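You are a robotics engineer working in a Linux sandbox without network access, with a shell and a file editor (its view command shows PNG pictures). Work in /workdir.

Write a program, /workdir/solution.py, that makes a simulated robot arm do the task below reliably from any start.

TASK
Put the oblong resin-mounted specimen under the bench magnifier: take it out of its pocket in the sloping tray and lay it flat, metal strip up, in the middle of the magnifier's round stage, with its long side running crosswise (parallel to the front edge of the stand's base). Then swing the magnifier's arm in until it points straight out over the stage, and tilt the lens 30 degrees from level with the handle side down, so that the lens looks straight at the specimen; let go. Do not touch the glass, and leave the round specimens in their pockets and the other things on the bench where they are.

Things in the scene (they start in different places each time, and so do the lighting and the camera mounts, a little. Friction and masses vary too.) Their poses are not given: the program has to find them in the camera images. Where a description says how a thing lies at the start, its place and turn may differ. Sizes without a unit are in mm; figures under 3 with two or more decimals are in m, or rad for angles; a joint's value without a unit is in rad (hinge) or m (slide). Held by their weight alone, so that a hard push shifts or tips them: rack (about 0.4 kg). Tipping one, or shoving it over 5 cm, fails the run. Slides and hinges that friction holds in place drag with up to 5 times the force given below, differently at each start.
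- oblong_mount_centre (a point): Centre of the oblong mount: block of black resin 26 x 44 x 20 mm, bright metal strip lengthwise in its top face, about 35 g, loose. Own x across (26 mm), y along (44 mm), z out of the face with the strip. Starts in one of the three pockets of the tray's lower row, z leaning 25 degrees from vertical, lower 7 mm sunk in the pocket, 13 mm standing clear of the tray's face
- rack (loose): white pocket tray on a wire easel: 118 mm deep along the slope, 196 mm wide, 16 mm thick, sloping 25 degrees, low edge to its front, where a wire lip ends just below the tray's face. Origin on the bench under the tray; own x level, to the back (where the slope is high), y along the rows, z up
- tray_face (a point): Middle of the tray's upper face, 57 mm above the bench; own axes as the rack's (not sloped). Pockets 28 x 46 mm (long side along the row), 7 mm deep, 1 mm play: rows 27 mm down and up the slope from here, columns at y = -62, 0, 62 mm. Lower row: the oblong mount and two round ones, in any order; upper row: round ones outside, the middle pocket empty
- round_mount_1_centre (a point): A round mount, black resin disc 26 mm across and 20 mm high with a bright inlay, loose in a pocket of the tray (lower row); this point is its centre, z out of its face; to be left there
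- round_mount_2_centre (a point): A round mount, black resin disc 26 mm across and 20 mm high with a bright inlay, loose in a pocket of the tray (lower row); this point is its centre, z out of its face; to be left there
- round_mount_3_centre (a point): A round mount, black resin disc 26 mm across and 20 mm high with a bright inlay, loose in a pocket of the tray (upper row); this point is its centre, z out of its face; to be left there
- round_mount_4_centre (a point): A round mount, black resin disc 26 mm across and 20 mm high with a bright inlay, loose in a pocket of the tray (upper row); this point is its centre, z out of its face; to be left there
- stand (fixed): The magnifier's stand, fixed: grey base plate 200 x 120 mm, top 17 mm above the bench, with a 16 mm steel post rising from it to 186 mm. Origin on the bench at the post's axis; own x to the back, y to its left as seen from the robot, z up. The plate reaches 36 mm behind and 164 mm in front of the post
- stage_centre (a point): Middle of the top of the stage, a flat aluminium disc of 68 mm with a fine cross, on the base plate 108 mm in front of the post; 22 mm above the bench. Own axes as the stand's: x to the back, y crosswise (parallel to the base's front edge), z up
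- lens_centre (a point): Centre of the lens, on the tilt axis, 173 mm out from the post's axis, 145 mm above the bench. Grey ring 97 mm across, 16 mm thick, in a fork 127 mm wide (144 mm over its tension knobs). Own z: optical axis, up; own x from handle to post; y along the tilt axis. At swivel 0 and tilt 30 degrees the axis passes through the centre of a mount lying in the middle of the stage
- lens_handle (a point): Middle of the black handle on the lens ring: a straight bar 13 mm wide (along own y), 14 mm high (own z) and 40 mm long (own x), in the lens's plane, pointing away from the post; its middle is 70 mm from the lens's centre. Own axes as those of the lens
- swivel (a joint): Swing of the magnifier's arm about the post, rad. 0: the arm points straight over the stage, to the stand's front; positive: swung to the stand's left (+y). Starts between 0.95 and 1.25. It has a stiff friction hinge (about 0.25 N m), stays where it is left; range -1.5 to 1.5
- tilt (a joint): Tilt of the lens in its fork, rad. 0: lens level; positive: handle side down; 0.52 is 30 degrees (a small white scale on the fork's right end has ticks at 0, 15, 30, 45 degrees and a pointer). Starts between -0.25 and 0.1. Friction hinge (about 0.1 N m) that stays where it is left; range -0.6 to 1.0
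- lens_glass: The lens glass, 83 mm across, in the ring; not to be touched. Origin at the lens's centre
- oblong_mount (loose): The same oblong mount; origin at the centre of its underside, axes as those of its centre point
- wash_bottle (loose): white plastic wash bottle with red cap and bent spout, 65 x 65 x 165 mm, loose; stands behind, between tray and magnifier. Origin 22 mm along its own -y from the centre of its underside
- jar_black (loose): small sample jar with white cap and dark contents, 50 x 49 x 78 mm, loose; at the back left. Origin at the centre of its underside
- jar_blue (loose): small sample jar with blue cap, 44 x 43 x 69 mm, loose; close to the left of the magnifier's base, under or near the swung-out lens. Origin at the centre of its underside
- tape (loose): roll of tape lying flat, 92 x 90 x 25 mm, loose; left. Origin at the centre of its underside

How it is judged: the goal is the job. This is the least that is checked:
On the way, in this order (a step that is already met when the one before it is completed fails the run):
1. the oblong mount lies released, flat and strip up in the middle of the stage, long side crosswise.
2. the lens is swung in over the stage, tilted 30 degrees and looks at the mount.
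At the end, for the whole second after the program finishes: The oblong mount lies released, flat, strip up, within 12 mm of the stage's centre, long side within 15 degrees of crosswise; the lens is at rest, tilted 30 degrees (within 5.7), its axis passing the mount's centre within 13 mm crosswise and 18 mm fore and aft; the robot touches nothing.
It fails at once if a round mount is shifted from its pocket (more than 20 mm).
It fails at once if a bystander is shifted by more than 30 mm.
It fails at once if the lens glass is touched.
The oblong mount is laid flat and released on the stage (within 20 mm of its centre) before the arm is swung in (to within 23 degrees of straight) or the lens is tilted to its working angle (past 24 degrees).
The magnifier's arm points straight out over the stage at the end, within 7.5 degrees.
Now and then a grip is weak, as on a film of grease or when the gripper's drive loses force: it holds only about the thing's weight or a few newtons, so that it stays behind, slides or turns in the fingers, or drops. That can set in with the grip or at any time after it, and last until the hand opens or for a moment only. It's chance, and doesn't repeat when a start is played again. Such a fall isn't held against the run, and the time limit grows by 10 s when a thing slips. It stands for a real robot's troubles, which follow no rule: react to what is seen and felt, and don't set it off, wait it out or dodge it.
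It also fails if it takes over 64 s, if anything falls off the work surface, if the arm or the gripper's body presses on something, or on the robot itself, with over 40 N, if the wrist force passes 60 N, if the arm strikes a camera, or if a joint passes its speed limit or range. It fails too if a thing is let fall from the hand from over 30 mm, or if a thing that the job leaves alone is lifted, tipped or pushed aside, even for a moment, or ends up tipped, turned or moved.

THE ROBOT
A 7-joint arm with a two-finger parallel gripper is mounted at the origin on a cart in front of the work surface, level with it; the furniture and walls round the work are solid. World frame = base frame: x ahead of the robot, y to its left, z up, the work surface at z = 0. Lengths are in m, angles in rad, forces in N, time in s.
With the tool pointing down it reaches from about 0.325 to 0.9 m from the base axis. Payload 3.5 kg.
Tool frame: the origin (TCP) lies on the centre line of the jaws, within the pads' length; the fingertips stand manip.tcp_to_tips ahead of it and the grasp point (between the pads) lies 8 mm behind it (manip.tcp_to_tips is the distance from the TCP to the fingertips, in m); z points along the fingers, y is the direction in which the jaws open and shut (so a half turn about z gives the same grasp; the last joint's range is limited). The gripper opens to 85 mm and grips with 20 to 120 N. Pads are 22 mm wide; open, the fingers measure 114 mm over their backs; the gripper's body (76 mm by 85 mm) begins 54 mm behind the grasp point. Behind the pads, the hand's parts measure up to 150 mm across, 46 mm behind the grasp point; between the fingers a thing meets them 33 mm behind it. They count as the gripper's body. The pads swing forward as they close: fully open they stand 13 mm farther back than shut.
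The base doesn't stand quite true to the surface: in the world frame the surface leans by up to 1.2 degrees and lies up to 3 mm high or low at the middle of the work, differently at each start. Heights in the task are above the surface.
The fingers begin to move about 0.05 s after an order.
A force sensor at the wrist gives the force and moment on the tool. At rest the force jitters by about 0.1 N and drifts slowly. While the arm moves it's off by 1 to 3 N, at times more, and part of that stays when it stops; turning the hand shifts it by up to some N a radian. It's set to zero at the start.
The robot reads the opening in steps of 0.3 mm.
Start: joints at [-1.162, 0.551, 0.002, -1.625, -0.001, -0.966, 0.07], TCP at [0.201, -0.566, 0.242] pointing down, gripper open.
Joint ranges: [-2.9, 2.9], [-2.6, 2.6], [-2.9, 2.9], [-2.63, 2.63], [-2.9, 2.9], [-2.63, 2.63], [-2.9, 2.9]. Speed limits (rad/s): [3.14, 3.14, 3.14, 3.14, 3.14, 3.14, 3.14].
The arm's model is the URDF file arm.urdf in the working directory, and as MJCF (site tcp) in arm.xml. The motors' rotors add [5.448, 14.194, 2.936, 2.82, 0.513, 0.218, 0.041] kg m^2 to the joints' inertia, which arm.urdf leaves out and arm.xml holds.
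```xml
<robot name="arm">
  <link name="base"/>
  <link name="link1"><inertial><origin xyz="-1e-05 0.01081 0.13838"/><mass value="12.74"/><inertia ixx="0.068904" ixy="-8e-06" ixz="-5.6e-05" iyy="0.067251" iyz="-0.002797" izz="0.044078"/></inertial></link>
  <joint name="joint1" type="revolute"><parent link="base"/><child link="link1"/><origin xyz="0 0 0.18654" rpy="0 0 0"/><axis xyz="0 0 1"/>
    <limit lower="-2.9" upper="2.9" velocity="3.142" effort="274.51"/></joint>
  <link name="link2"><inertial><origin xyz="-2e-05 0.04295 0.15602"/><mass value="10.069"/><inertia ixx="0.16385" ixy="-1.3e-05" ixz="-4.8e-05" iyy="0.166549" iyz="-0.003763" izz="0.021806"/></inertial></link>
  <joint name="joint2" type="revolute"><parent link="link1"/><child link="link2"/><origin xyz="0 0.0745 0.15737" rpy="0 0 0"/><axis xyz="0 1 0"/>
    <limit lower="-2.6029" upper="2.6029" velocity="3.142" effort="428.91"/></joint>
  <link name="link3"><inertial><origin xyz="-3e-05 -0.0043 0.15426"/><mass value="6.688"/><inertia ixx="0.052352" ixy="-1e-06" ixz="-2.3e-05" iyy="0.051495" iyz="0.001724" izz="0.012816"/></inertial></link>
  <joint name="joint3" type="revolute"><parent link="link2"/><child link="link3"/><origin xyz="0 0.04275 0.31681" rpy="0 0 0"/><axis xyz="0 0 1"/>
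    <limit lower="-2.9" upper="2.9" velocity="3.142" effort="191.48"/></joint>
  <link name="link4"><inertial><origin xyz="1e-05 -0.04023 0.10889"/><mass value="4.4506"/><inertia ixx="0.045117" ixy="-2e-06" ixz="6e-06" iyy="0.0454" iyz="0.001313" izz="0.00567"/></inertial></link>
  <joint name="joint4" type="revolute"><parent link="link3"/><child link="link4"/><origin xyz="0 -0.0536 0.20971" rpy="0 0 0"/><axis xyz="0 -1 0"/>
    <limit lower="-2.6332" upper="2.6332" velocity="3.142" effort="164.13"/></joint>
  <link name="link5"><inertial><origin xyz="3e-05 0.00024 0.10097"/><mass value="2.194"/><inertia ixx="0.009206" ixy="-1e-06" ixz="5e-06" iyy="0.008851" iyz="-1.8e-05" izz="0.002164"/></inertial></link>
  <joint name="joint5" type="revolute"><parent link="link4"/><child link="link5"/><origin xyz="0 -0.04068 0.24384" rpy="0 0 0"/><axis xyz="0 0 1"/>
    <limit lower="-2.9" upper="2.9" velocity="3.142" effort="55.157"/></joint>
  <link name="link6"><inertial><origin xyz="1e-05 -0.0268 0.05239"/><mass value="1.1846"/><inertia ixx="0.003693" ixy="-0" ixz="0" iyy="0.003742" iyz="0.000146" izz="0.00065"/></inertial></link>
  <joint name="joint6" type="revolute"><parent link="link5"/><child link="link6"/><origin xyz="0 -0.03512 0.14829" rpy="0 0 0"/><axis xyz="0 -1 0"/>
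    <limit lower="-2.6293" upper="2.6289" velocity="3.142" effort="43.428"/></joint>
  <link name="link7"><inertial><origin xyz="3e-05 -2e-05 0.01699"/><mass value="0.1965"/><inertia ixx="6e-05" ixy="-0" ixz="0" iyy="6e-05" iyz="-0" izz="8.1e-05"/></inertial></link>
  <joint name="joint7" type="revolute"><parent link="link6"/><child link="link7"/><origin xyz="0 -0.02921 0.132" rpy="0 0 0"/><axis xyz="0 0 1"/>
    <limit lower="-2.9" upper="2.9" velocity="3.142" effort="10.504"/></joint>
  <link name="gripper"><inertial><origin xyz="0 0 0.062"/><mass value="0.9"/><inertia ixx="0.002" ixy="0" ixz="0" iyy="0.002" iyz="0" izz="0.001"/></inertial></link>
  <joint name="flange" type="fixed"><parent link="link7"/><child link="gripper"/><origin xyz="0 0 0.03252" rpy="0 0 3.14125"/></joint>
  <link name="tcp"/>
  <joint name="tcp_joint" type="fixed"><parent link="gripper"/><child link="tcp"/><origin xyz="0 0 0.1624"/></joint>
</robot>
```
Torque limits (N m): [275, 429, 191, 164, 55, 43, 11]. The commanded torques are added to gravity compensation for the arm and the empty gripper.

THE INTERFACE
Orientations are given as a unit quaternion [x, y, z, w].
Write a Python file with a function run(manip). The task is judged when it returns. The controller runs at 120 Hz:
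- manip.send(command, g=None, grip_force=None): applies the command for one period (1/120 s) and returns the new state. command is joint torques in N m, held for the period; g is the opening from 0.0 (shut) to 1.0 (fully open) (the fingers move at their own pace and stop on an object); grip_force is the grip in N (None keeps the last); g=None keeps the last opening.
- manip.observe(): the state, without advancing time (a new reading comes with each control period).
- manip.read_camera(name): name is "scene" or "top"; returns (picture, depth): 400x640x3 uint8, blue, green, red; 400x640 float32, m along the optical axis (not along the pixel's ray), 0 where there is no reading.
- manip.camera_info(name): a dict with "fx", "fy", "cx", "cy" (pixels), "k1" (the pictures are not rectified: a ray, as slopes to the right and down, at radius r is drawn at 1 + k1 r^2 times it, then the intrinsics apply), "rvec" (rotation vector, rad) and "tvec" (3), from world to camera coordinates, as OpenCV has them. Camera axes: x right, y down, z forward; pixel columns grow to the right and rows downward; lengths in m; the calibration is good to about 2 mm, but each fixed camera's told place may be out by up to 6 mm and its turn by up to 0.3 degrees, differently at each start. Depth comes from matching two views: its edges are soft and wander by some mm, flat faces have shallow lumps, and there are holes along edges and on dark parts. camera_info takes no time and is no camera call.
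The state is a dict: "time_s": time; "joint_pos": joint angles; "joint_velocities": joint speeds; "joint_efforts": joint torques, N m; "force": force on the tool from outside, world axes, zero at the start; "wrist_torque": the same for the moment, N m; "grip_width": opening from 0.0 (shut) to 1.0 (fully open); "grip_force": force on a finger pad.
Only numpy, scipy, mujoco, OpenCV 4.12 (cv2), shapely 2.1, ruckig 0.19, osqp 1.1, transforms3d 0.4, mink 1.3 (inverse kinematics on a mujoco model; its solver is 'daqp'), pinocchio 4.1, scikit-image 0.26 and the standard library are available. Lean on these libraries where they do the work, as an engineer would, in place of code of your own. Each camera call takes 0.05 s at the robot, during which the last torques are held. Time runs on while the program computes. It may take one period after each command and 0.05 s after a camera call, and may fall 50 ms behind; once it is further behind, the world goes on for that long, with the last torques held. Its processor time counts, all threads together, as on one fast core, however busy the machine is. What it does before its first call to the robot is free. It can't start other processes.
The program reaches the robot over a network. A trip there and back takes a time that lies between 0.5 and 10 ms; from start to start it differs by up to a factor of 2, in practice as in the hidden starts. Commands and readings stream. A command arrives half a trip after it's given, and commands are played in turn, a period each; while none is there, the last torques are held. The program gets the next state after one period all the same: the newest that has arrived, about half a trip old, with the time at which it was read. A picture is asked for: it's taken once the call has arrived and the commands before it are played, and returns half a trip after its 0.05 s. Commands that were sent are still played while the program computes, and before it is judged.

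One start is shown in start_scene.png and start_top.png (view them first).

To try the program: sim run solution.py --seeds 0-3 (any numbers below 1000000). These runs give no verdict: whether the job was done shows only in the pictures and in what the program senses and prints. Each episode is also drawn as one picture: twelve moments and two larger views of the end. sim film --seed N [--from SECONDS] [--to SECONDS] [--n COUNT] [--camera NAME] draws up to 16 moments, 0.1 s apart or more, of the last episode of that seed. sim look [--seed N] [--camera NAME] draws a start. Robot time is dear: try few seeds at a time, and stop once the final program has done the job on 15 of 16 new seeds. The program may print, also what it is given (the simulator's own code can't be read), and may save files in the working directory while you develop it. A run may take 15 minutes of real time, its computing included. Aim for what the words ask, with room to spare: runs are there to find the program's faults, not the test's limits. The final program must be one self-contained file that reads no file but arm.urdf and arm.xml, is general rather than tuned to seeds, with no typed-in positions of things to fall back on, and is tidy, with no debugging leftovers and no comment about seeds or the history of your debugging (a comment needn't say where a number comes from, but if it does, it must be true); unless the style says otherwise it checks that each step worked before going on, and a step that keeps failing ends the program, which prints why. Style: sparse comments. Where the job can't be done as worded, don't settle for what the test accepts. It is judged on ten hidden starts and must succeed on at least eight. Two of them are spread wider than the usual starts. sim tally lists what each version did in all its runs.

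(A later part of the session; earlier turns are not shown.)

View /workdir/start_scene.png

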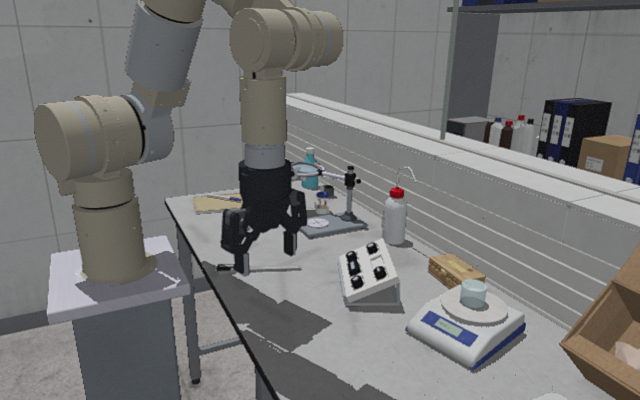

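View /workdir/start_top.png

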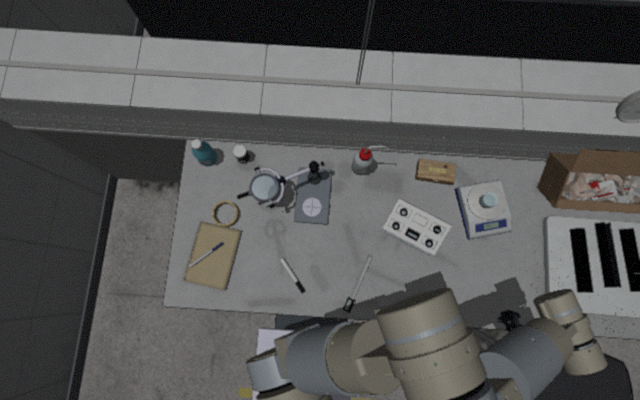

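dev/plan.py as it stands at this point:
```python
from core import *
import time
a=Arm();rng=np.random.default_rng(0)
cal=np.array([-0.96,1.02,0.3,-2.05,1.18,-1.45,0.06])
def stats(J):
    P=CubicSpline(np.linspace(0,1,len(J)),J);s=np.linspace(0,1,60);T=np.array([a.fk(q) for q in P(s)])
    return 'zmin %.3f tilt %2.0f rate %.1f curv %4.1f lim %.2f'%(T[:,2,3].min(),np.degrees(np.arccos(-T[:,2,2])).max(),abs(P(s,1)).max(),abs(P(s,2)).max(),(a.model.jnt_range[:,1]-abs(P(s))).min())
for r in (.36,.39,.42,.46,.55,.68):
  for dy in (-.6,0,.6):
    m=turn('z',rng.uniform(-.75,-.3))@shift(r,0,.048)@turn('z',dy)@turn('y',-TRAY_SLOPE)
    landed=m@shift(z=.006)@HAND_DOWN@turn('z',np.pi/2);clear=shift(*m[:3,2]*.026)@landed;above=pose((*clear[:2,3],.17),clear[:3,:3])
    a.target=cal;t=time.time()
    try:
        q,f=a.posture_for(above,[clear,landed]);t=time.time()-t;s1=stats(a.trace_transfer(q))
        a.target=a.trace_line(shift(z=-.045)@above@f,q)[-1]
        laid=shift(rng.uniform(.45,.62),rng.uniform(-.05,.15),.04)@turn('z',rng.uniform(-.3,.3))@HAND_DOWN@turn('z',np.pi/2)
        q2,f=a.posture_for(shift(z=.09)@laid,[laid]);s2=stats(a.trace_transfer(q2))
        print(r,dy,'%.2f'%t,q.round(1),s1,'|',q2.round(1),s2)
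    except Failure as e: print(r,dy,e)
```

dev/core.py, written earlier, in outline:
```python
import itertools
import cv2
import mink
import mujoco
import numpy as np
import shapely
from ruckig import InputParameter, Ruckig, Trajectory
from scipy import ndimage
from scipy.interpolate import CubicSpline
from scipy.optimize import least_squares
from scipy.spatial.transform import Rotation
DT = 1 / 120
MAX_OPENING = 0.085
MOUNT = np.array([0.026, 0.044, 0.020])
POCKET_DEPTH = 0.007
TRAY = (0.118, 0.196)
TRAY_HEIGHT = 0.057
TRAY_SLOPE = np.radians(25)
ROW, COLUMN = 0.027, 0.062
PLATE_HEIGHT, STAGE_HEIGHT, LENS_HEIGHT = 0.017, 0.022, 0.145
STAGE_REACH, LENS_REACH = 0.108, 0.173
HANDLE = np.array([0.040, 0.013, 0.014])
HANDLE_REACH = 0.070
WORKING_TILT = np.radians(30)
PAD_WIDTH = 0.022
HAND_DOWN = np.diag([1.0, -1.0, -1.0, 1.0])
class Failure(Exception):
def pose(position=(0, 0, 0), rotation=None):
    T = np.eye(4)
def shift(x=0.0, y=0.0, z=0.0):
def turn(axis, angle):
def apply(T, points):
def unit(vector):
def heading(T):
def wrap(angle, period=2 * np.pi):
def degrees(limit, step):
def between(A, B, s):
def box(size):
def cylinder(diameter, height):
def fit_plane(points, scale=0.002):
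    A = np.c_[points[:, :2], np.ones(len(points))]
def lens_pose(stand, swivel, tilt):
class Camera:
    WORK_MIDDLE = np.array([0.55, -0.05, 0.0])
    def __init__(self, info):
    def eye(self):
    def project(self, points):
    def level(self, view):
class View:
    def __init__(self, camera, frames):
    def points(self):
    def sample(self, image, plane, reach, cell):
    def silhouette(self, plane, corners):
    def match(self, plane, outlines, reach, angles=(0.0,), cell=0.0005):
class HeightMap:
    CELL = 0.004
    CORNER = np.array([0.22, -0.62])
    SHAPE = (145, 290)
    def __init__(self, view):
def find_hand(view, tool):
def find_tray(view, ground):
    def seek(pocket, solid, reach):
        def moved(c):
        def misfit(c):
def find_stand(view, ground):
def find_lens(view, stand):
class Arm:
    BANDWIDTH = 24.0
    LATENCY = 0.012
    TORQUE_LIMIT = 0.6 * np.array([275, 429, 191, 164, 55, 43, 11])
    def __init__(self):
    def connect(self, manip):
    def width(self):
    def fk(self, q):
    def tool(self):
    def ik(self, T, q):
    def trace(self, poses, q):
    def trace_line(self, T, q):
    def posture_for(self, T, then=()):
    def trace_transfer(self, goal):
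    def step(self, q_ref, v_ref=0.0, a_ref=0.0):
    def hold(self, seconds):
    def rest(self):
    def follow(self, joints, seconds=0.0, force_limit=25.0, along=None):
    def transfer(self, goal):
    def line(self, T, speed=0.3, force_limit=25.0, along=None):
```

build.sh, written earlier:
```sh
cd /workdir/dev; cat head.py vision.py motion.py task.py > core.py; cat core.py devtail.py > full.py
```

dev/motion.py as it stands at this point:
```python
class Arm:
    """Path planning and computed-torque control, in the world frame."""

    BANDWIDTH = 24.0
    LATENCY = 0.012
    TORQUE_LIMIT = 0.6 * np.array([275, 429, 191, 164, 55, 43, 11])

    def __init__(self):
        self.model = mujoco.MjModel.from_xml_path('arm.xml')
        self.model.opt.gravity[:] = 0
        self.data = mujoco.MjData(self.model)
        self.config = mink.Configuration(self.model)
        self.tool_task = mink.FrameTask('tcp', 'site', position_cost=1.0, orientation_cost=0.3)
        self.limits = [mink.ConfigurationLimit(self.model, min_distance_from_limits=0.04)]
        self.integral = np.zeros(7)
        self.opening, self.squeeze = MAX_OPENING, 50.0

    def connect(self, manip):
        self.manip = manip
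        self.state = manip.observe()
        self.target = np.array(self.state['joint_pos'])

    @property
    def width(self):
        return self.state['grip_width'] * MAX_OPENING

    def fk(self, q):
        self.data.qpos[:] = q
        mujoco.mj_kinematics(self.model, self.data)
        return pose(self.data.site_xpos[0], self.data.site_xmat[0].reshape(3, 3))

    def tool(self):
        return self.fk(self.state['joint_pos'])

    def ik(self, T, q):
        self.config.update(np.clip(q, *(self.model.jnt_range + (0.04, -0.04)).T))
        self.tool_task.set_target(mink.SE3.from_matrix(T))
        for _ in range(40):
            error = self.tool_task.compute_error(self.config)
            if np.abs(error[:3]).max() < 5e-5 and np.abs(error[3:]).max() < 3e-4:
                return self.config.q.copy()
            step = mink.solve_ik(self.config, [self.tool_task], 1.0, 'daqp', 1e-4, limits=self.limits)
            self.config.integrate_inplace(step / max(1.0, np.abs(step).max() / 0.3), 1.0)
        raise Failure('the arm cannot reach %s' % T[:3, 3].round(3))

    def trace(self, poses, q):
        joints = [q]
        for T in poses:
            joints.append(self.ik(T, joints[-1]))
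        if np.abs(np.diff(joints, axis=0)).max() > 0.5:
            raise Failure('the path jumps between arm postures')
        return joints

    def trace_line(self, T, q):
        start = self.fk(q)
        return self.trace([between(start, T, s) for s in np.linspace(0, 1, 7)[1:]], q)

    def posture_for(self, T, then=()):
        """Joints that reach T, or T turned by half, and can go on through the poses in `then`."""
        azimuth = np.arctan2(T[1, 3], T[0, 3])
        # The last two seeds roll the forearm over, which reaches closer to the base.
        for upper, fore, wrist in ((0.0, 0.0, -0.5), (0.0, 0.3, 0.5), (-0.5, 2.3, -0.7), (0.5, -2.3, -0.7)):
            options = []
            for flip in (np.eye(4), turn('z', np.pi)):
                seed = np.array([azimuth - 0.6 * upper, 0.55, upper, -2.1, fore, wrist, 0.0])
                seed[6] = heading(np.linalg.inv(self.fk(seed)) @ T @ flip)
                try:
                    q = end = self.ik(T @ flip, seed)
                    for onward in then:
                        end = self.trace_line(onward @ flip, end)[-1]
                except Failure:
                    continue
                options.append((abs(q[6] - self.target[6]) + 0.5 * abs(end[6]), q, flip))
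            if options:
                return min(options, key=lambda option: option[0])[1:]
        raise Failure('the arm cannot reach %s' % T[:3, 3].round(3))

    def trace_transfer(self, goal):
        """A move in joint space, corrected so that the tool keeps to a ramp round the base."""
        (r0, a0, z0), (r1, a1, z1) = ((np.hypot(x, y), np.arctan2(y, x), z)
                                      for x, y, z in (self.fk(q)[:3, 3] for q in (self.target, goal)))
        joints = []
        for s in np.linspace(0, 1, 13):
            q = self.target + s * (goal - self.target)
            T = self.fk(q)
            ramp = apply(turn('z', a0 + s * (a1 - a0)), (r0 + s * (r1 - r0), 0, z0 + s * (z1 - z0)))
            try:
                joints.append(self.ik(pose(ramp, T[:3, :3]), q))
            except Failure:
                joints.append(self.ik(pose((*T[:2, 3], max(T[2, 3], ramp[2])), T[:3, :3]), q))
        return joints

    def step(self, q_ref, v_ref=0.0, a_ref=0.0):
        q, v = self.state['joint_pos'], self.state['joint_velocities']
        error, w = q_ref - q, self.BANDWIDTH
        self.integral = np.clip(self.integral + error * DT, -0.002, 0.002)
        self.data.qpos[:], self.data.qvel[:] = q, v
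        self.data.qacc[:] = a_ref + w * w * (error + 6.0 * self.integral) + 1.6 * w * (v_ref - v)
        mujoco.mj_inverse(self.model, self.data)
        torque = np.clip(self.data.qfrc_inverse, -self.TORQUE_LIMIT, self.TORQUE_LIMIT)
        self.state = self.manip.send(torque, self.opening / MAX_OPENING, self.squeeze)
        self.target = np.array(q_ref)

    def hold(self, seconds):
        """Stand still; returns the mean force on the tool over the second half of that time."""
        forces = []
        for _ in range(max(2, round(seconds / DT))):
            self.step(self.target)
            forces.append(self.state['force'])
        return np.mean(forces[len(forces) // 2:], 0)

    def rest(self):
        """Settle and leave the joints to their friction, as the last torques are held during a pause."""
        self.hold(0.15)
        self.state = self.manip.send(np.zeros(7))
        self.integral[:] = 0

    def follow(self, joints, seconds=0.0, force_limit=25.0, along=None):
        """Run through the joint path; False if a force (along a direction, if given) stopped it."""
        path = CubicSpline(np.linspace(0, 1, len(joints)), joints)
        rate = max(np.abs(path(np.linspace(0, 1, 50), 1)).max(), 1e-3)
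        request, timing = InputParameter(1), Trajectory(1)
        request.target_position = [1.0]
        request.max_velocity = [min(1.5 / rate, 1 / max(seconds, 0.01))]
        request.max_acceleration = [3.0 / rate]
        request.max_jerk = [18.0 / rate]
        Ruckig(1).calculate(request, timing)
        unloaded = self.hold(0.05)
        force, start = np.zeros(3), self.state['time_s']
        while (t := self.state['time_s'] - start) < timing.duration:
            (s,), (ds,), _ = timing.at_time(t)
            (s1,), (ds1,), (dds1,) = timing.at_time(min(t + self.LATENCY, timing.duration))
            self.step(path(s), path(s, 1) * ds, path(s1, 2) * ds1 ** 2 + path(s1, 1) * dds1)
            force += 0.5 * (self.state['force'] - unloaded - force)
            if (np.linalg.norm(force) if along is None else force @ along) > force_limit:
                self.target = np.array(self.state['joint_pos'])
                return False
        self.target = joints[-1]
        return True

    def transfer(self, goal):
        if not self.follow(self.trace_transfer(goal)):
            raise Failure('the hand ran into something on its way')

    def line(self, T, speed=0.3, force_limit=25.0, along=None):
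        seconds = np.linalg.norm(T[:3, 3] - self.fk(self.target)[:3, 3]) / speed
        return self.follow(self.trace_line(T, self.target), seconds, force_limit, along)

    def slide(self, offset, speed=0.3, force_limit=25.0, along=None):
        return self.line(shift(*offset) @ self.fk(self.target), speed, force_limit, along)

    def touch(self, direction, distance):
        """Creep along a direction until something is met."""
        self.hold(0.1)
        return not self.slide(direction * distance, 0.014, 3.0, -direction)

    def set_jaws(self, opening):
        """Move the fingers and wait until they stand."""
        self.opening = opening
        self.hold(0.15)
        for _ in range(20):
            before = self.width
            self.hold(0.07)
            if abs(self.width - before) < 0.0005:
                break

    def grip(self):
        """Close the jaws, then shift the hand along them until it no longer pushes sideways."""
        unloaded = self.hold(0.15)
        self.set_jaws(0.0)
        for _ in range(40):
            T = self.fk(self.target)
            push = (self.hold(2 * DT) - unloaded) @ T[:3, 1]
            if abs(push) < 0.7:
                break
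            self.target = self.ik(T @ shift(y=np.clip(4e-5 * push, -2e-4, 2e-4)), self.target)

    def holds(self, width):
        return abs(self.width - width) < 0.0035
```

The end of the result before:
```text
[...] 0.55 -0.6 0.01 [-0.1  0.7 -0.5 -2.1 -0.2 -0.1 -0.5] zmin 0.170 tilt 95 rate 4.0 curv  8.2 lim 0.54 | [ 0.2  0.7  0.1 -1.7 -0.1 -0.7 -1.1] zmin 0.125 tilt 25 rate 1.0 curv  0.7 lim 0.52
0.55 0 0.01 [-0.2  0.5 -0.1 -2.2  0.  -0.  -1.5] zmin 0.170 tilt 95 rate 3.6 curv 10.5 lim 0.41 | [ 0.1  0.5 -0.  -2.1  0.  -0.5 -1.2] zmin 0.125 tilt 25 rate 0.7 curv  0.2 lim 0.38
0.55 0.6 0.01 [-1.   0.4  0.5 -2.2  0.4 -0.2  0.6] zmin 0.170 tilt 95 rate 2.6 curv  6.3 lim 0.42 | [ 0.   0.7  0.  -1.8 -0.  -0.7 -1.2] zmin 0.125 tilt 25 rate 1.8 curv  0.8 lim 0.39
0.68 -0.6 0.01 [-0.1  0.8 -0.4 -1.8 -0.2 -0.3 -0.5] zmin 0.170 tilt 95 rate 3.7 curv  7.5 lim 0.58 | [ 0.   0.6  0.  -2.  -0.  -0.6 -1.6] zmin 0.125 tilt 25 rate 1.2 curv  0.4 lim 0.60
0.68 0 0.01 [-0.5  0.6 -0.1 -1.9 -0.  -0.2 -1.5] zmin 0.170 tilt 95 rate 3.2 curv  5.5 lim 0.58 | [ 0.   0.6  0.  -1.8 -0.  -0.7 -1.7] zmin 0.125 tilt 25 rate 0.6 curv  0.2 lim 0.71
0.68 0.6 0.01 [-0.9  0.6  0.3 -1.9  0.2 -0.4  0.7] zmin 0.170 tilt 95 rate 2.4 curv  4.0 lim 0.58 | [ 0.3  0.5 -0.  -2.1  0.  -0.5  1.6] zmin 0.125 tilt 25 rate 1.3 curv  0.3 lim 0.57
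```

```bash
cd /workdir; python - <<'E'
s=open('dev/motion.py').read()
i=s.index("    def trace_transfer");j=s.index("    def step")
s=s[:i]+'''    def trace_transfer(self, goal):
        """A move in joint space, bent so that the tool does not sag or swing out to the back of the bench."""
        middle = (self.target + goal) / 2
        start, via, end = (self.fk(q) for q in (self.target, middle, goal))
        via[:2, 3] *= min(1.0, 0.5 / np.hypot(*via[:2, 3]))
        via[2, 3] = max(via[2, 3], (start[2, 3] + end[2, 3]) / 2 + 0.005)
        return [self.target, self.ik(via, middle), goal]

'''+s[j:]
open('dev/motion.py','w').write(s)
E
sh dev/build.sh; python dev/plan.py
```

```text
0.36 -0.6 0.01 [ 0.6  0.6 -0.7 -2.5  0.   0.1 -0.5] zmin 0.170 tilt 95 rate 3.1 curv  3.2 lim 0.15 | [-0.   0.6  0.  -2.  -0.  -0.6 -1.3] zmin 0.121 tilt 25 rate 1.4 curv  1.1 lim 0.09
0.36 0 0.02 [-0.2  0.4 -0.5 -2.4  1.8 -0.3 -0.4] zmin 0.170 tilt 95 rate 1.7 curv  2.5 lim 0.19 | [ 0.1  0.7  0.1 -1.7 -0.1 -0.7 -1.5] zmin 0.125 tilt 26 rate 2.5 curv  0.8 lim 0.14
0.36 0.6 0.01 [-1.3  0.2  0.6 -2.6  1.1 -0.2 -0.3] zmin 0.170 tilt 95 rate 1.3 curv  0.3 lim 0.05 | [ 0.2  0.7  0.1 -1.7 -0.1 -0.8 -1. ] zmin 0.124 tilt 31 rate 1.9 curv  0.3 lim 0.07
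0.39 -0.6 0.01 [ 0.6  0.6 -0.7 -2.4 -0.   0.  -0.5] zmin 0.170 tilt 95 rate 3.1 curv  3.1 lim 0.21 | [ 0.3  0.5 -0.  -2.1  0.  -0.5 -1.1] zmin 0.123 tilt 25 rate 1.2 curv  0.9 lim 0.16
0.39 0 0.02 [-0.2  0.4 -0.4 -2.4  1.7 -0.2 -0.2] zmin 0.170 tilt 95 rate 1.5 curv  2.5 lim 0.25 | [ 0.1  0.6  0.  -1.9 -0.  -0.6 -1.4] zmin 0.125 tilt 25 rate 2.4 curv  0.7 lim 0.21
0.39 0.6 0.01 [-0.6  0.5 -0.6 -2.6 -1.4  0.6 -1.1] zmin 0.170 tilt 95 rate 4.0 curv  3.8 lim 0.06 | [ 0.3  0.5 -0.  -2.1  0.  -0.5 -1.4] zmin 0.122 tilt 25 rate 1.6 curv  0.5 lim 0.04
0.42 -0.6 0.01 [ 0.4  0.6 -0.6 -2.4 -0.1  0.  -0.5] zmin 0.170 tilt 95 rate 3.0 curv  3.1 lim 0.27 | [ 0.3  0.6  0.  -1.9 -0.  -0.6 -1.5] zmin 0.123 tilt 25 rate 1.2 curv  0.8 lim 0.23
0.42 0 0.03 [-0.3  0.4 -0.3 -2.3  1.5 -0.1  0.1] zmin 0.170 tilt 95 rate 1.7 curv  2.5 lim 0.30 | [ 0.2  0.6  0.  -1.8 -0.  -0.7 -1.2] zmin 0.125 tilt 26 rate 2.3 curv  0.6 lim 0.28
0.42 0.6 0.02 [-0.6  0.5 -0.5 -2.2  1.3 -0.6 -0.5] zmin 0.170 tilt 95 rate 1.3 curv  1.6 lim 0.43 | [ 0.1  0.7  0.  -1.8 -0.  -0.7 -1.3] zmin 0.125 tilt 25 rate 1.7 curv  0.3 lim 0.38
0.46 -0.6 0.01 [ 0.3  0.7 -0.6 -2.3 -0.1 -0.  -0.5] zmin 0.170 tilt 95 rate 2.9 curv  3.0 lim 0.35 | [ 0.2  0.7  0.1 -1.7 -0.1 -0.8 -1.1] zmin 0.125 tilt 25 rate 1.1 curv  0.8 lim 0.32
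0.46 0 0.01 [-0.3  0.4 -0.1 -2.4  0.1  0.1  1.6] zmin 0.170 tilt 95 rate 2.9 curv  2.7 lim 0.21 | [ 0.2  0.6  0.  -2.  -0.  -0.6  1.9] zmin 0.125 tilt 25 rate 1.1 curv  0.5 lim 0.16
0.46 0.6 0.01 [-1.3  0.3  0.7 -2.4  0.6 -0.2  0.4] zmin 0.167 tilt 95 rate 1.8 curv  1.1 lim 0.19 | [ 0.   0.7  0.1 -1.7 -0.1 -0.7  1.6] zmin 0.125 tilt 25 rate 1.4 curv  0.6 lim 0.15
0.55 -0.6 0.01 [-0.1  0.7 -0.5 -2.1 -0.2 -0.1 -0.5] zmin 0.170 tilt 95 rate 2.8 curv  2.9 lim 0.54 | [ 0.2  0.7  0.1 -1.7 -0.1 -0.7 -1.1] zmin 0.125 tilt 25 rate 1.0 curv  1.2 lim 0.50
0.55 0 0.01 [-0.2  0.5 -0.1 -2.2  0.  -0.  -1.5] zmin 0.170 tilt 95 rate 2.7 curv  2.6 lim 0.41 | [ 0.1  0.5 -0.  -2.1  0.  -0.5 -1.2] zmin 0.125 tilt 25 rate 0.8 curv  0.3 lim 0.38
0.55 0.6 0.01 [-1.   0.4  0.5 -2.2  0.4 -0.2  0.6] zmin 0.169 tilt 95 rate 1.9 curv  1.5 lim 0.42 | [ 0.   0.7  0.  -1.8 -0.  -0.7 -1.2] zmin 0.125 tilt 25 rate 2.0 curv  1.2 lim 0.38
0.68 -0.6 0.01 [-0.1  0.8 -0.4 -1.8 -0.2 -0.3 -0.5] zmin 0.170 tilt 95 rate 2.5 curv  2.7 lim 0.58 | [ 0.   0.6  0.  -2.  -0.  -0.6 -1.6] zmin 0.125 tilt 25 rate 1.1 curv  1.4 lim 0.52
0.68 0 0.01 [-0.5  0.6 -0.1 -1.9 -0.  -0.2 -1.5] zmin 0.170 tilt 95 rate 2.5 curv  2.4 lim 0.58 | [ 0.   0.6  0.  -1.8 -0.  -0.7 -1.7] zmin 0.125 tilt 25 rate 1.2 curv  2.3 lim 0.47
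0.68 0.6 0.01 [-0.9  0.6  0.3 -1.9  0.2 -0.4  0.7] zmin 0.170 tilt 95 rate 1.8 curv  1.7 lim 0.58 | [ 0.3  0.5 -0.  -2.1  0.  -0.5  1.6] zmin 0.125 tilt 25 rate 1.2 curv  1.3 lim 0.48
```

```bash
cd /workdir; sim run dev/full.py --seeds 0
```

```text
seed 0: ran (33.87 s, 0.3 s of it while the program computed)
  peaks (forces smoothed over 0.04 s; joint_speed as a share of its limit): {'wrist_N': 8.23, 'joint_speed': 0.47}
  printed:
    1.5 tray 0.019999999552965164 [0.26, 0.27, 0.63] [0.73, 0.73, 0.7, 0.71, 0.72] [-0.12, -0.5, 0.62, 0.38, -0.37]
    1.5 stand 0.33 0.24 [-1.79, 5.15] [-0.19, -1.49]
    1.5 lens 1.09 [-7.79, 4.26] -2.5 0.34
    3.9 hand [2.75, -0.13, 0.4] 0.53
    8.5 tray touch 2.16
    9.5 grip 24.52 50.95 [0.29, -0.67, -5.31]
    13.7 stage touch True 0.59 24.52
    17.2 laid [1.0, -2.5] -1.0 0.67
    21.5 handle 11.47 54.99 [0.04, -0.39, -0.04]
    24.4 swung 11.47 [-1.66, 1.62, 4.65] [-0.01, -0.05, -0.01]
    29.2 pressed [-4.23, -1.99, 4.48] [-0.55, 0.02, 0.15]
    32.2 lens -0.01 [30.55, -2.59] 0.5 0.3
    key -0.00744
seed 0 drawn, picture: /workdir/pics/film_12_0.png
1 run
```

View /workdir/pics/film_12_0.png

```bash
cd /workdir; cat > dev/lg.py <<'E'
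import sys,pickle
from core import *
d=pickle.load(open('/workdir/data/r%s.pkl'%sys.argv[1],'rb'));L=d['log'];a=Arm();np.set_printoptions(precision=1,suppress=True,linewidth=200)
for r in L[(L[:,0]>float(sys.argv[2]))&(L[:,0]<float(sys.argv[3]))][::int(sys.argv[4])]:
    p=a.fk(r[1:8])[:3,3];print('%.2f'%r[0],p*1e3,(a.fk(r[8:15])[:3,3]-p)*1e3,r[15:18],r[18:])
E
python dev/lg.py -0.00744 6.5 14.5 10;  python dev/lg.py -0.00744 21 30 20
```

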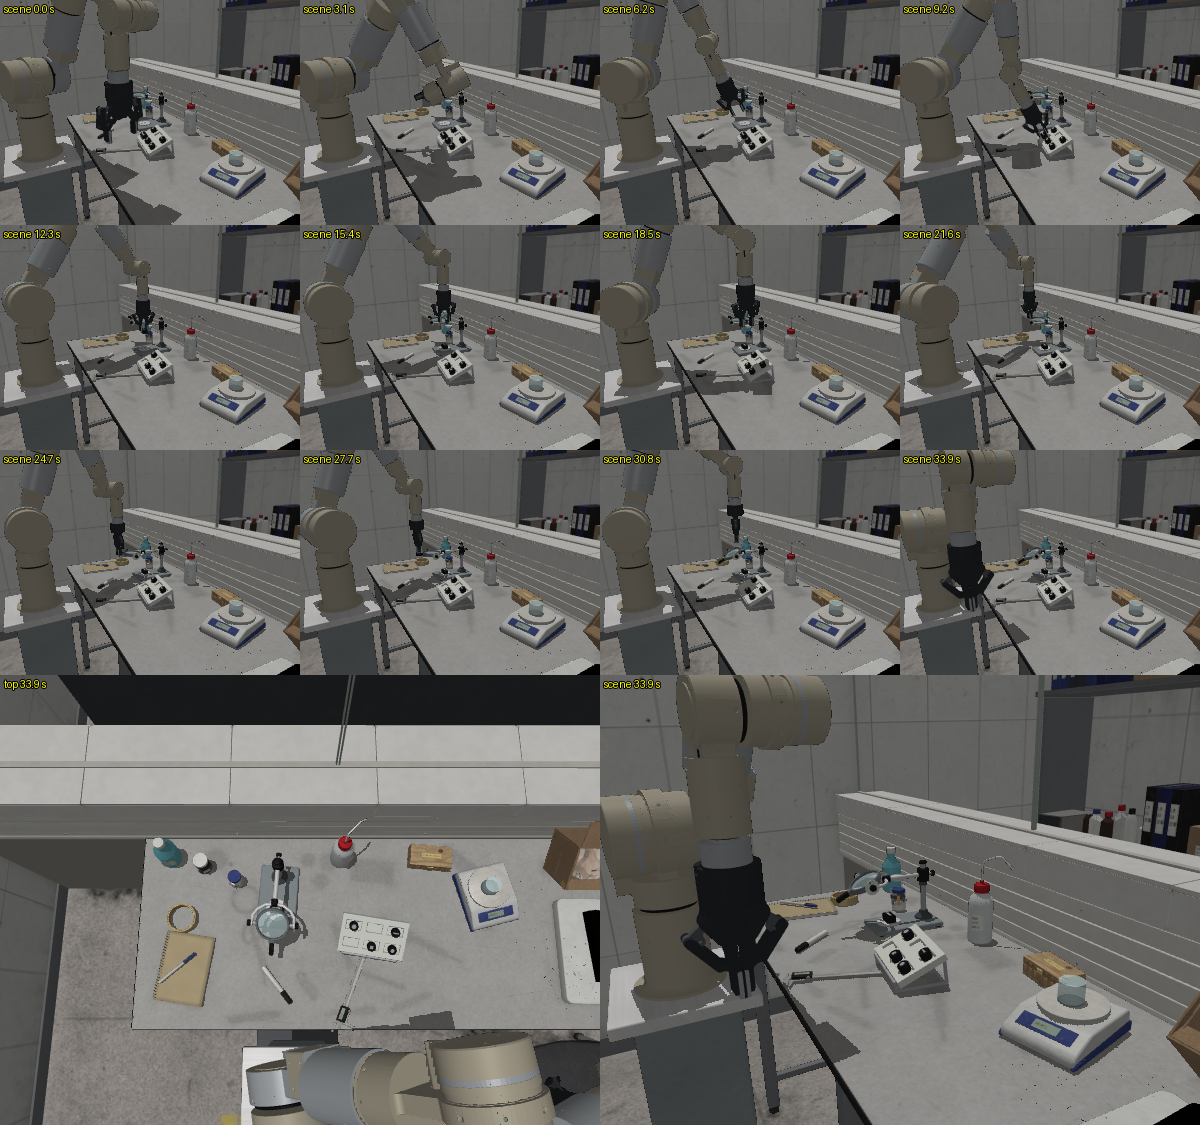

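```text
6.51 [ 438.2 -158.3  170.1] [-0.1  0.1 -0.1] [ 0.4 -0.2  0.3] [38.9  0.  39. ]
6.59 [ 438.2 -158.3  170. ] [-0.1  0.1 -0.1] [ 0.5 -0.2  0.4] [38.9  0.  39. ]
6.67 [ 438.3 -158.   168.5] [-0.2 -0.2  0.2] [ 0.7 -0.3  1.2] [38.9  0.  39. ]
6.76 [ 438.3 -157.6  162.3] [-0.3 -0.6  0.9] [ 0.5 -0.3  1.5] [38.9  0.  39. ]
6.84 [ 438.2 -157.9  150.2] [-0.1 -0.4  1.6] [ 1.1 -0.7  1.7] [38.9  0.  39. ]
6.92 [ 438.1 -157.9  133.6] [-0.  -0.3  2. ] [-0.4  0.1  1.5] [38.9  0.  39. ]
7.01 [ 438.  -158.1  115.4] [ 0.  -0.1  2. ] [ 0.3 -0.4  0.8] [38.9  0.  39. ]
7.09 [ 438.  -158.2   98.5] [ 0.  -0.   1.6] [0.2 0.2 0.3] [38.9  0.  39. ]
7.17 [ 438.  -158.2   85.8] [0.1 0.  1. ] [ 0.2  0.3 -0.3] [38.9  0.  39. ]
7.26 [ 438.2 -158.3   79.1] [-0.1  0.   0.2] [ 0.5  0.2 -0.7] [38.9  0.  39. ]
7.34 [ 438.2 -158.4   77. ] [-0.2  0.2 -0.2] [ 0.8 -0.5 -0. ] [38.9  0.  39. ]
7.42 [ 438.2 -158.3   76.7] [-0.1  0.1 -0.2] [ 0.5 -0.1  0.3] [38.9  0.  39. ]
7.51 [ 438.  -158.3   76.4] [0.1 0.1 0. ] [ 0.6 -0.1  0.5] [38.9  0.  39. ]
7.59 [ 438.4 -158.4   73.8] [0.6 0.  0.5] [ 0.3 -0.   0.5] [38.9  0.  39. ]
7.67 [ 440.5 -158.8   69.2] [0.5 0.1 0.9] [-0.  -0.3 -0. ] [38.9  0.  39. ]
7.76 [ 443.3 -158.7   65.1] [-0.2 -0.2  0.4] [0.5 0.2 0.7] [38.9  0.  39. ]
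7.84 [ 445.3 -158.7   60.7] [-0.3 -0.4  0.5] [ 1.  -0.1 -0.1] [38.9  0.  39. ]
7.92 [ 446.2 -158.7   59.4] [-0.3 -0.6  0. ] [0.7 0.2 0.3] [38.9  0.  39. ]
8.01 [ 446.3 -158.9   59.5] [-0.4 -0.4 -0.2] [ 0.6 -0.3  0.4] [38.9  0.  39. ]
8.09 [ 446.  -159.1   59.3] [-0.1 -0.2  0.1] [ 0.6 -0.   0.3] [38.9  0.  39. ]
8.18 [ 446.1 -159.3   59.2] [-0.1 -0.  -0. ] [0.5 0.1 0.7] [38.9  0.  39. ]
8.26 [ 446.4 -159.3   57.9] [-0.  -0.1  0.3] [ 0.9 -0.3  0.1] [38.9  0.  39. ]
8.34 [ 446.9 -159.5   57. ] [-0.   0.   0.1] [ 0.4 -0.3  0.8] [38.9  0.  39. ]
8.43 [ 447.5 -159.5   56. ] [-0.1 -0.   0.1] [ 0.5 -0.3  0.5] [38.9  0.  39. ]
8.51 [ 448.  -159.6   54.9] [-0.1  0.   0.1] [-3.1  2.3 10.3] [38.9  5.6 39. ]
8.59 [ 448.2 -159.8   55. ] [-0.3  0.2 -0. ] [-0.5  0.6  2.9] [38.9  1.4 39. ]
8.68 [ 448.7 -160.2   56.4] [-1.2  0.7 -0.4] [ 1.  -0.6 -0.3] [38.9  0.  39. ]
8.76 [ 448.3 -160.1   58.3] [-1.5  0.6 -0.8] [1.  0.1 0.9] [38.9  0.  39. ]
8.84 [ 447.3 -159.7   57.7] [-0.6  0.2 -0. ] [ 0.5 -0.1 -0.2] [38.9  0.  39. ]
8.93 [ 447.  -159.5   57.8] [-0.3  0.1 -0.2] [ 0.6 -0.2  0.5] [38.9  0.  39. ]
9.01 [ 446.7 -159.5   57.7] [ 0.1  0.1 -0. ] [ 0.6 -0.2  0.3] [38.9  0.   0. ]
9.09 [ 446.6 -159.6   57.7] [ 0.1  0.2 -0. ] [ 0.5 -0.3  0.2] [28.3  0.   0. ]
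9.18 [ 447.1 -159.8   58. ] [-0.4  0.4 -0.4] [-0.3  0.5  9.1] [24.5 51.1  0. ]
9.26 [ 447.1 -159.8   58. ] [-0.4  0.4 -0.4] [0.4 0.8 7.7] [24.5 50.9  0. ]
9.34 [ 447.1 -159.8   58. ] [ 0.1  0.3 -0.1] [0.5 0.9 7.5] [24.5 50.9  0. ]
9.43 [ 447.2 -159.8   58.1] [0.5 0.2 0.1] [-0.9  0.6  8.2] [24.5 51.   0. ]
9.51 [ 447.2 -159.8   58.1] [0.7 0.2 0.1] [-2.1 -0.7  7.2] [24.5 50.9  0. ]
9.59 [ 447.5 -159.7   58.1] [0.3 0.1 0.1] [-1.2 -1.5  5. ] [24.5 50.7  0. ]
9.68 [ 447.3 -159.    59.2] [ 0.  -0.5  0.2] [ 1.3 -0.5 -0.5] [24.5 50.   0. ]
9.76 [ 445.6 -158.8   63.9] [-0.1 -0.5 -0.6] [ 0.9 -0.3  0.3] [24.5 50.1  0. ]
9.84 [ 443.3 -158.7   68.2] [ 0.1 -0.3 -0.3] [0.7 0.  0.1] [24.5 50.1  0. ]
9.93 [ 440.9 -158.9   72.8] [ 0.4  0.2 -0.4] [ 0.4  0.  -0.2] [24.5 50.1  0. ]
10.01 [ 439.6 -158.9   76.1] [ 0.3  0.4 -0.3] [0.1 0.  0.2] [24.5 50.1  0. ]
10.09 [ 439.2 -158.9   76.1] [0.4 0.4 0.3] [ 0.6 -0.1 -0.2] [24.5 50.1  0. ]
10.18 [ 439.3 -158.9   76.4] [ 0.3  0.4 -0. ] [ 0.7 -0.  -0.1] [24.5 50.1  0. ]
10.26 [ 439.1 -158.8   77.6] [ 0.4  0.3 -0.2] [ 0.2 -0.1 -1.1] [24.5 50.1  0. ]
10.34 [ 439.  -158.3   83.1] [ 0.6 -0.2 -0.6] [ 0.2 -0.5 -1.5] [24.5 50.1  0. ]
10.43 [ 439.8 -157.9   93.7] [-0.2 -0.6 -1.4] [ 1.   0.1 -0.1] [24.5 50.1  0. ]
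10.51 [ 439.7 -158.1  105.7] [-0.2 -0.3 -1.3] [ 0.8 -0.9  0.3] [24.5 50.1  0. ]
10.59 [ 439.6 -158.4  116.5] [-0.  -0.1 -1. ] [ 0.6 -0.1  0.9] [24.5 50.1  0. ]
10.68 [ 439.6 -158.4  123.1] [-0.  -0.1 -0.4] [ 0.9 -0.4  1.5] [24.5 50.1  0. ]
10.76 [ 439.3 -158.4  124.8] [ 0.2 -0.1  0.3] [ 0.4 -0.4  0.4] [24.5 50.1  0. ]
10.84 [ 439.4 -158.4  125.1] [ 0.1 -0.1  0.1] [ 0.6 -0.2 -0.1] [24.5 50.1  0. ]
10.93 [ 439.5 -158.3  125.3] [ 0.1 -0.  -0. ] [ 0.4 -0.5 -0.1] [24.5 50.1  0. ]
11.01 [ 440.7 -156.4  125.4] [-0.2 -0.3 -0. ] [ 0.2 -1.  -0.2] [24.5 50.   0. ]
11.09 [ 444.1 -149.9  126. ] [-0.5 -0.9 -0.1] [ 0.2 -1.9 -0.4] [24.5 50.   0. ]
11.18 [ 450.2 -138.3  127. ] [-0.9 -1.3 -0.2] [-1.3 -0.4 -0.5] [24.5 50.1  0. ]
11.26 [ 458.7 -121.6  128.4] [-1.1 -1.8 -0.2] [-0.5 -1.7  0.2] [24.5 50.1  0. ]
11.34 [ 469.6 -100.1  130.6] [-1.4 -2.3 -0.6] [-0.4 -1.  -0.3] [24.5 50.1  0. ]
11.43 [482.4 -74.4 132.8] [-1.5 -2.6 -0.4] [ 0.2 -2.6 -2.5] [24.5 50.1  0. ]
11.51 [496.4 -46.8 134.9] [-1.6 -2.8 -0.2] [ 0.7 -0.6 -1.8] [24.5 50.   0. ]
11.59 [510.6 -19.7 136.6] [-1.5 -2.8 -0.1] [0.  0.5 0.2] [24.5 50.   0. ]
11.68 [524.    4.6 137.4] [-1.2 -2.4  0.1] [ 0.8 -0.6  1.1] [24.5 50.1  0. ]
11.76 [535.6  24.6 137.4] [-0.9 -1.8  0.1] [ 1.4 -0.3  0.5] [24.5 50.1  0. ]
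11.84 [545.   40.  136.8] [-0.7 -1.2  0. ] [ 0.6 -0.1  0.2] [24.5 50.1  0. ]
11.93 [551.8  51.2 136.1] [-0.5 -0.8 -0. ] [ 1.8 -0.2  0. ] [24.5 50.1  0. ]
12.01 [556.   57.8 135.5] [-0.3 -0.3 -0.2] [ 1.1  0.3 -0.8] [24.5 50.1  0. ]
12.09 [557.5  60.1 135.3] [ 0.   0.4 -0.2] [ 1.1  0.3 -0.4] [24.5 50.1  0. ]
12.18 [557.8  60.4 135.3] [ 0.   0.5 -0.3] [ 0.7 -0.2 -0.2] [24.5 50.1  0. ]
12.26 [557.6  60.6 135.1] [ 0.2  0.3 -0.1] [ 0.5  0.2 -0.1] [24.5 50.   0. ]
12.34 [557.4  60.5 133.4] [ 0.4  0.4 -0.2] [0.6 0.2 1.1] [24.5 50.1  0. ]
12.43 [556.9  60.8 124.3] [0.9 0.1 1. ] [-0.1  0.6  1. ] [24.5 50.1  0. ]
12.51 [556.9  61.3 108.7] [ 0.9 -0.4  2. ] [-0.1  1.4 -0.8] [24.5 50.1  0. ]
12.59 [557.5  61.   92.5] [ 0.3 -0.2  1.7] [ 0.3  0.4 -0.2] [24.5 50.1  0. ]
12.68 [557.8  61.1  76. ] [ 0.  -0.2  1.5] [ 0.2 -0.4 -0.7] [24.5 50.1  0. ]
12.76 [557.5  60.9  61.8] [ 0.3 -0.   1.4] [ 0.  -0.1 -1.3] [24.5 50.   0. ]
12.84 [558.   60.8  55.5] [-0.2  0.   0.2] [ 0.2 -0.1 -1. ] [24.5 50.1  0. ]
12.93 [558.3  61.   54.5] [-0.5 -0.1 -0.4] [ 0.7 -0.2 -0.2] [24.5 50.1  0. ]
13.01 [557.9  60.8  54. ] [-0.1  0.   0.1] [ 0.6 -0.5 -0.2] [24.5 50.1  0. ]
13.09 [558.   60.9  54. ] [-0.2 -0.   0.1] [ 0.7 -0.  -0.2] [24.5 50.1  0. ]
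13.18 [557.9  60.9  53.5] [-0.1  0.  -0. ] [ 0.7 -0.1  0.3] [24.5 50.1  0. ]
13.26 [557.4  60.8  52.1] [0.4 0.  0.3] [ 0.4 -0.1 -0.6] [24.5 50.1  0. ]
13.34 [557.8  60.9  51.2] [ 0.  -0.1  0. ] [ 0.6 -0.2 -0. ] [24.5 50.1  0. ]
13.43 [557.7  61.   49.8] [ 0.1 -0.1  0.2] [ 0.5  0.2 -0.1] [24.5 50.1  0. ]
13.51 [557.8  61.   48.7] [ 0.  -0.1  0.1] [ 0.4  0.2 -0.2] [24.5 50.1  0. ]
13.59 [557.8  60.9  47.5] [ 0.  -0.   0.2] [ 0.6 -0.1 -0.5] [24.5 50.1  0. ]
13.68 [557.8  60.8  46.4] [0.  0.1 0.1] [ 0.6 -0.1 -0.2] [24.5 50.1  0. ]
13.76 [558.   60.8  45.7] [-0.1 -0.  -0. ] [ 0.2 -0.1  2.7] [24.5 50.3  0. ]
13.84 [558.1  60.8  45.7] [-0.2 -0.   0.1] [0.8 0.2 1.4] [24.5 50.3  0. ]
13.93 [557.9  60.7  45.7] [-0.1  0.1  0.4] [ 0.5 -0.2 -0.1] [24.5 50.1 42. ]
14.01 [558.1  60.7  46. ] [-0.3  0.   0.1] [ 0.4 -0.   0.3] [30.3  0.  42. ]
14.09 [558.2  60.8  46.1] [-0.3  0.   0. ] [0.4 0.  0.1] [41.4  0.  42. ]
14.18 [558.1  60.7  46.1] [-0.3  0.1  0.1] [ 0.5  0.1 -0.1] [42.  0. 42.]
14.26 [558.2  60.8  46.1] [-0.3  0.  -0. ] [ 0.5 -0.  -0.1] [42.  0. 42.]
14.34 [558.2  60.8  47.2] [-0.4 -0.  -0. ] [ 0.6  0.  -0.9] [42.  0. 42.]
14.43 [557.9  60.5  54.2] [-0.1  0.3 -0.8] [ 0.1 -0.  -2. ] [42.  0. 42.]
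21.01 [568.6 278.6 160.7] [-0.3 -0.  -0.4] [-0.1  0.2  0.3] [40.1  0.  40. ]
21.18 [568.2 278.5 160. ] [0.1 0.1 0.3] [-0.1 -0.  -0. ] [40.1  0.   0. ]
21.34 [568.3 278.5 160.1] [0.  0.1 0.2] [-0.   0.2  0. ] [20.7  0.   0. ]
21.51 [568.7 278.7 160.3] [-0.4 -0.1 -0. ] [0.4 0.7 2.3] [11.5 55.   0. ]
21.68 [568.3 278.6 160.3] [-0.5 -0.2 -0. ] [1.7 1.7 3. ] [11.5 55.1  0. ]
21.84 [559.  274.4 160.3] [ 0.5  0.3 -0.1] [2.7 2.7 1.2] [11.5 54.8  0. ]
22.01 [541.5 265.1 160.2] [ 0.9  0.5 -0.1] [1.2 3.  0.7] [11.5 54.8  0. ]
22.18 [524.1 254.  160.1] [ 0.9  0.6 -0. ] [0.7 2.5 1. ] [11.5 54.9  0. ]
22.34 [507.6 241.5 159.9] [0.9 0.7 0. ] [0.3 3.  1.6] [11.5 55.   0. ]
22.51 [492.3 227.7 159.8] [0.9 0.8 0. ] [-0.2  2.6  2.2] [11.5 54.9  0. ]
22.68 [478.2 212.7 159.6] [0.8 0.8 0. ] [-0.6  2.3  2. ] [11.5 55.   0. ]
22.84 [465.4 196.5 159.5] [0.7 0.8 0. ] [0.3 3.3 0.9] [11.5 54.9  0. ]
23.01 [454.  179.3 159.3] [0.7 0.9 0. ] [-2.2  3.6  2.1] [11.5 55.   0. ]
23.18 [444.1 161.3 159. ] [0.6 1.  0. ] [-2.7  3.3  2. ] [11.5 55.   0. ]
23.34 [435.7 142.5 158.8] [0.5 1.  0. ] [-1.3  2.9  2.9] [11.5 55.1  0. ]
23.51 [429.  123.  158.6] [0.4 1.1 0. ] [-2.1  3.8  2.5] [11.5 55.1  0. ]
23.68 [423.8 103.1 158.4] [ 0.3  1.1 -0. ] [-3.8  2.6  2.8] [11.5 55.1  0. ]
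23.84 [420.5  83.2 158.1] [0.2 1.  0. ] [-1.2  1.9  4.9] [11.5 55.3  0. ]
24.01 [419.3  71.8 158. ] [ 0.   0.3 -0. ] [-2.2  1.3  5. ] [11.5 55.4  0. ]
24.18 [419.2  70.7 158. ] [ 0. -0. -0.] [-1.9  1.8  4.7] [11.5 55.4  0. ]
24.34 [419.2  70.7 158. ] [ 0. -0. -0.] [-1.7  1.4  4.7] [11.5 55.4  0. ]
24.51 [418.9  70.4 157.8] [0.3 0.3 0.2] [-1.5 -0.7  0. ] [20.1  0.  30. ]
24.68 [419.   70.4 157.8] [0.2 0.2 0.1] [-1.  -0.2  0. ] [29.9  0.  30. ]
24.84 [419.7  70.5 159.3] [-0.5  0.1 -0. ] [-0.7 -0.2 -1.2] [29.9  0.  30. ]
25.01 [420.3  70.7 177.2] [-1.1  0.  -1.4] [-1.7 -1.3 -0.2] [29.9  0.  30. ]
25.18 [419.4  70.7 198.5] [-0.2 -0.1 -0.8] [-1.5 -0.8  1.1] [29.9  0.  30. ]
25.34 [419.   70.7 202.8] [0.2 0.  0.1] [-1.4 -0.3  0. ] [29.9  0.  30. ]
25.51 [419.1  70.7 203.1] [ 0.1  0.  -0.1] [-1.1 -0.4 -0. ] [14.3  0.   0. ]
25.68 [419.   70.7 203.1] [ 0.1  0.  -0.1] [-1.2 -0.3  0.1] [0. 0. 0.]
25.84 [419.2  70.8 203.2] [-0.1 -0.2 -0.1] [-1.2 -0.5 -0. ] [0. 0. 0.]
26.01 [419.2  71.3 205.3] [-0.3 -0.4 -0.2] [-1.4 -0.5  0.2] [0. 0. 0.]
26.18 [418.7  71.6 206.1] [-0.1 -0.1  0.1] [-1.2 -0.3  0. ] [0. 0. 0.]
26.34 [418.3  70.6 202.3] [1.5 0.4 0.2] [-1.3 -0.7 -0. ] [0. 0. 0.]
26.51 [420.2  70.  199.8] [ 0.4  0.2 -0.1] [-1.1 -0.3 -0. ] [0. 0. 0.]
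26.68 [420.7  70.1 199.6] [-0.   0.1 -0. ] [-1.4 -0.3  0.1] [0. 0. 0.]
26.84 [420.9  70.  193.8] [-0.2  0.1  0.4] [-2.5 -0.5 -0.2] [0. 0. 0.]
27.01 [420.9  70.  189.9] [-0.2  0.2 -0.3] [-1.3 -0.5  0.1] [0. 0. 0.]
27.18 [420.3  70.  188.6] [0.  0.2 0.1] [-1.2 -0.4  0.6] [0. 0. 0.]
27.34 [418.3  70.2 183.6] [-0.   0.2  0.2] [-1.   0.1  0.1] [0. 0. 0.]
27.51 [416.5  70.8 178.3] [ 0.1 -0.2  0.3] [-0.8  0.   0.6] [0. 0. 0.]
27.68 [415.5  71.1 173.3] [-0.1 -0.3  0.1] [-1.5 -0.1  5.1] [-0.   2.6  0. ]
27.84 [414.7  71.2 167.7] [-0.1 -0.3  0.3] [-1.3 -0.5  5.6] [0.  2.7 0. ]
28.01 [414.3  71.3 162.2] [-0.1 -0.2  0.3] [-1.1  0.2  6.4] [-0.   3.2  0. ]
28.18 [414.3  71.3 156.8] [-0.  -0.2  0.3] [-1.2  1.1  6.3] [-0.   3.2  0. ]
28.34 [414.6  71.3 151.4] [ 0.1 -0.2  0.3] [-1.6  1.5  6.5] [-0.   3.2  0. ]
28.51 [415.4  70.6 146.1] [0.2 0.5 0.2] [-2.3  0.8  6.3] [-0.   3.2  0. ]
28.68 [416.6  70.5 140.8] [0.4 0.5 0.3] [-2.2  0.   6.8] [-0.   3.2  0. ]
28.84 [418.2  70.6 135.5] [0.5 0.4 0.3] [-2.5 -2.1  6.3] [0.  3.1 0. ]
29.01 [419.4  70.8 132.5] [0.6 0.1 0.2] [-2.4 -2.   5.3] [0.  2.5 0. ]
29.18 [419.5  70.9 132.5] [ 0.6 -0.   0.1] [-4.  -2.   4.6] [0.  2.6 0. ]
29.34 [419.6  71.  132.7] [ 0.5 -0.1  0.3] [-5.2 -1.7  1.7] [0.  1.7 0. ]
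29.51 [422.2  72.  147.2] [-2.1 -1.1 -1.2] [-1.9  0.6 -1.6] [0. 0. 0.]
29.68 [420.7  71.5 188.1] [-0.6 -0.6 -2.5] [-1.9 -0.2 -0.9] [0. 0. 0.]
29.84 [420.1  71.  234.5] [-0.1 -0.  -2. ] [-1.2  0.3  0.6] [0. 0. 0.]
```

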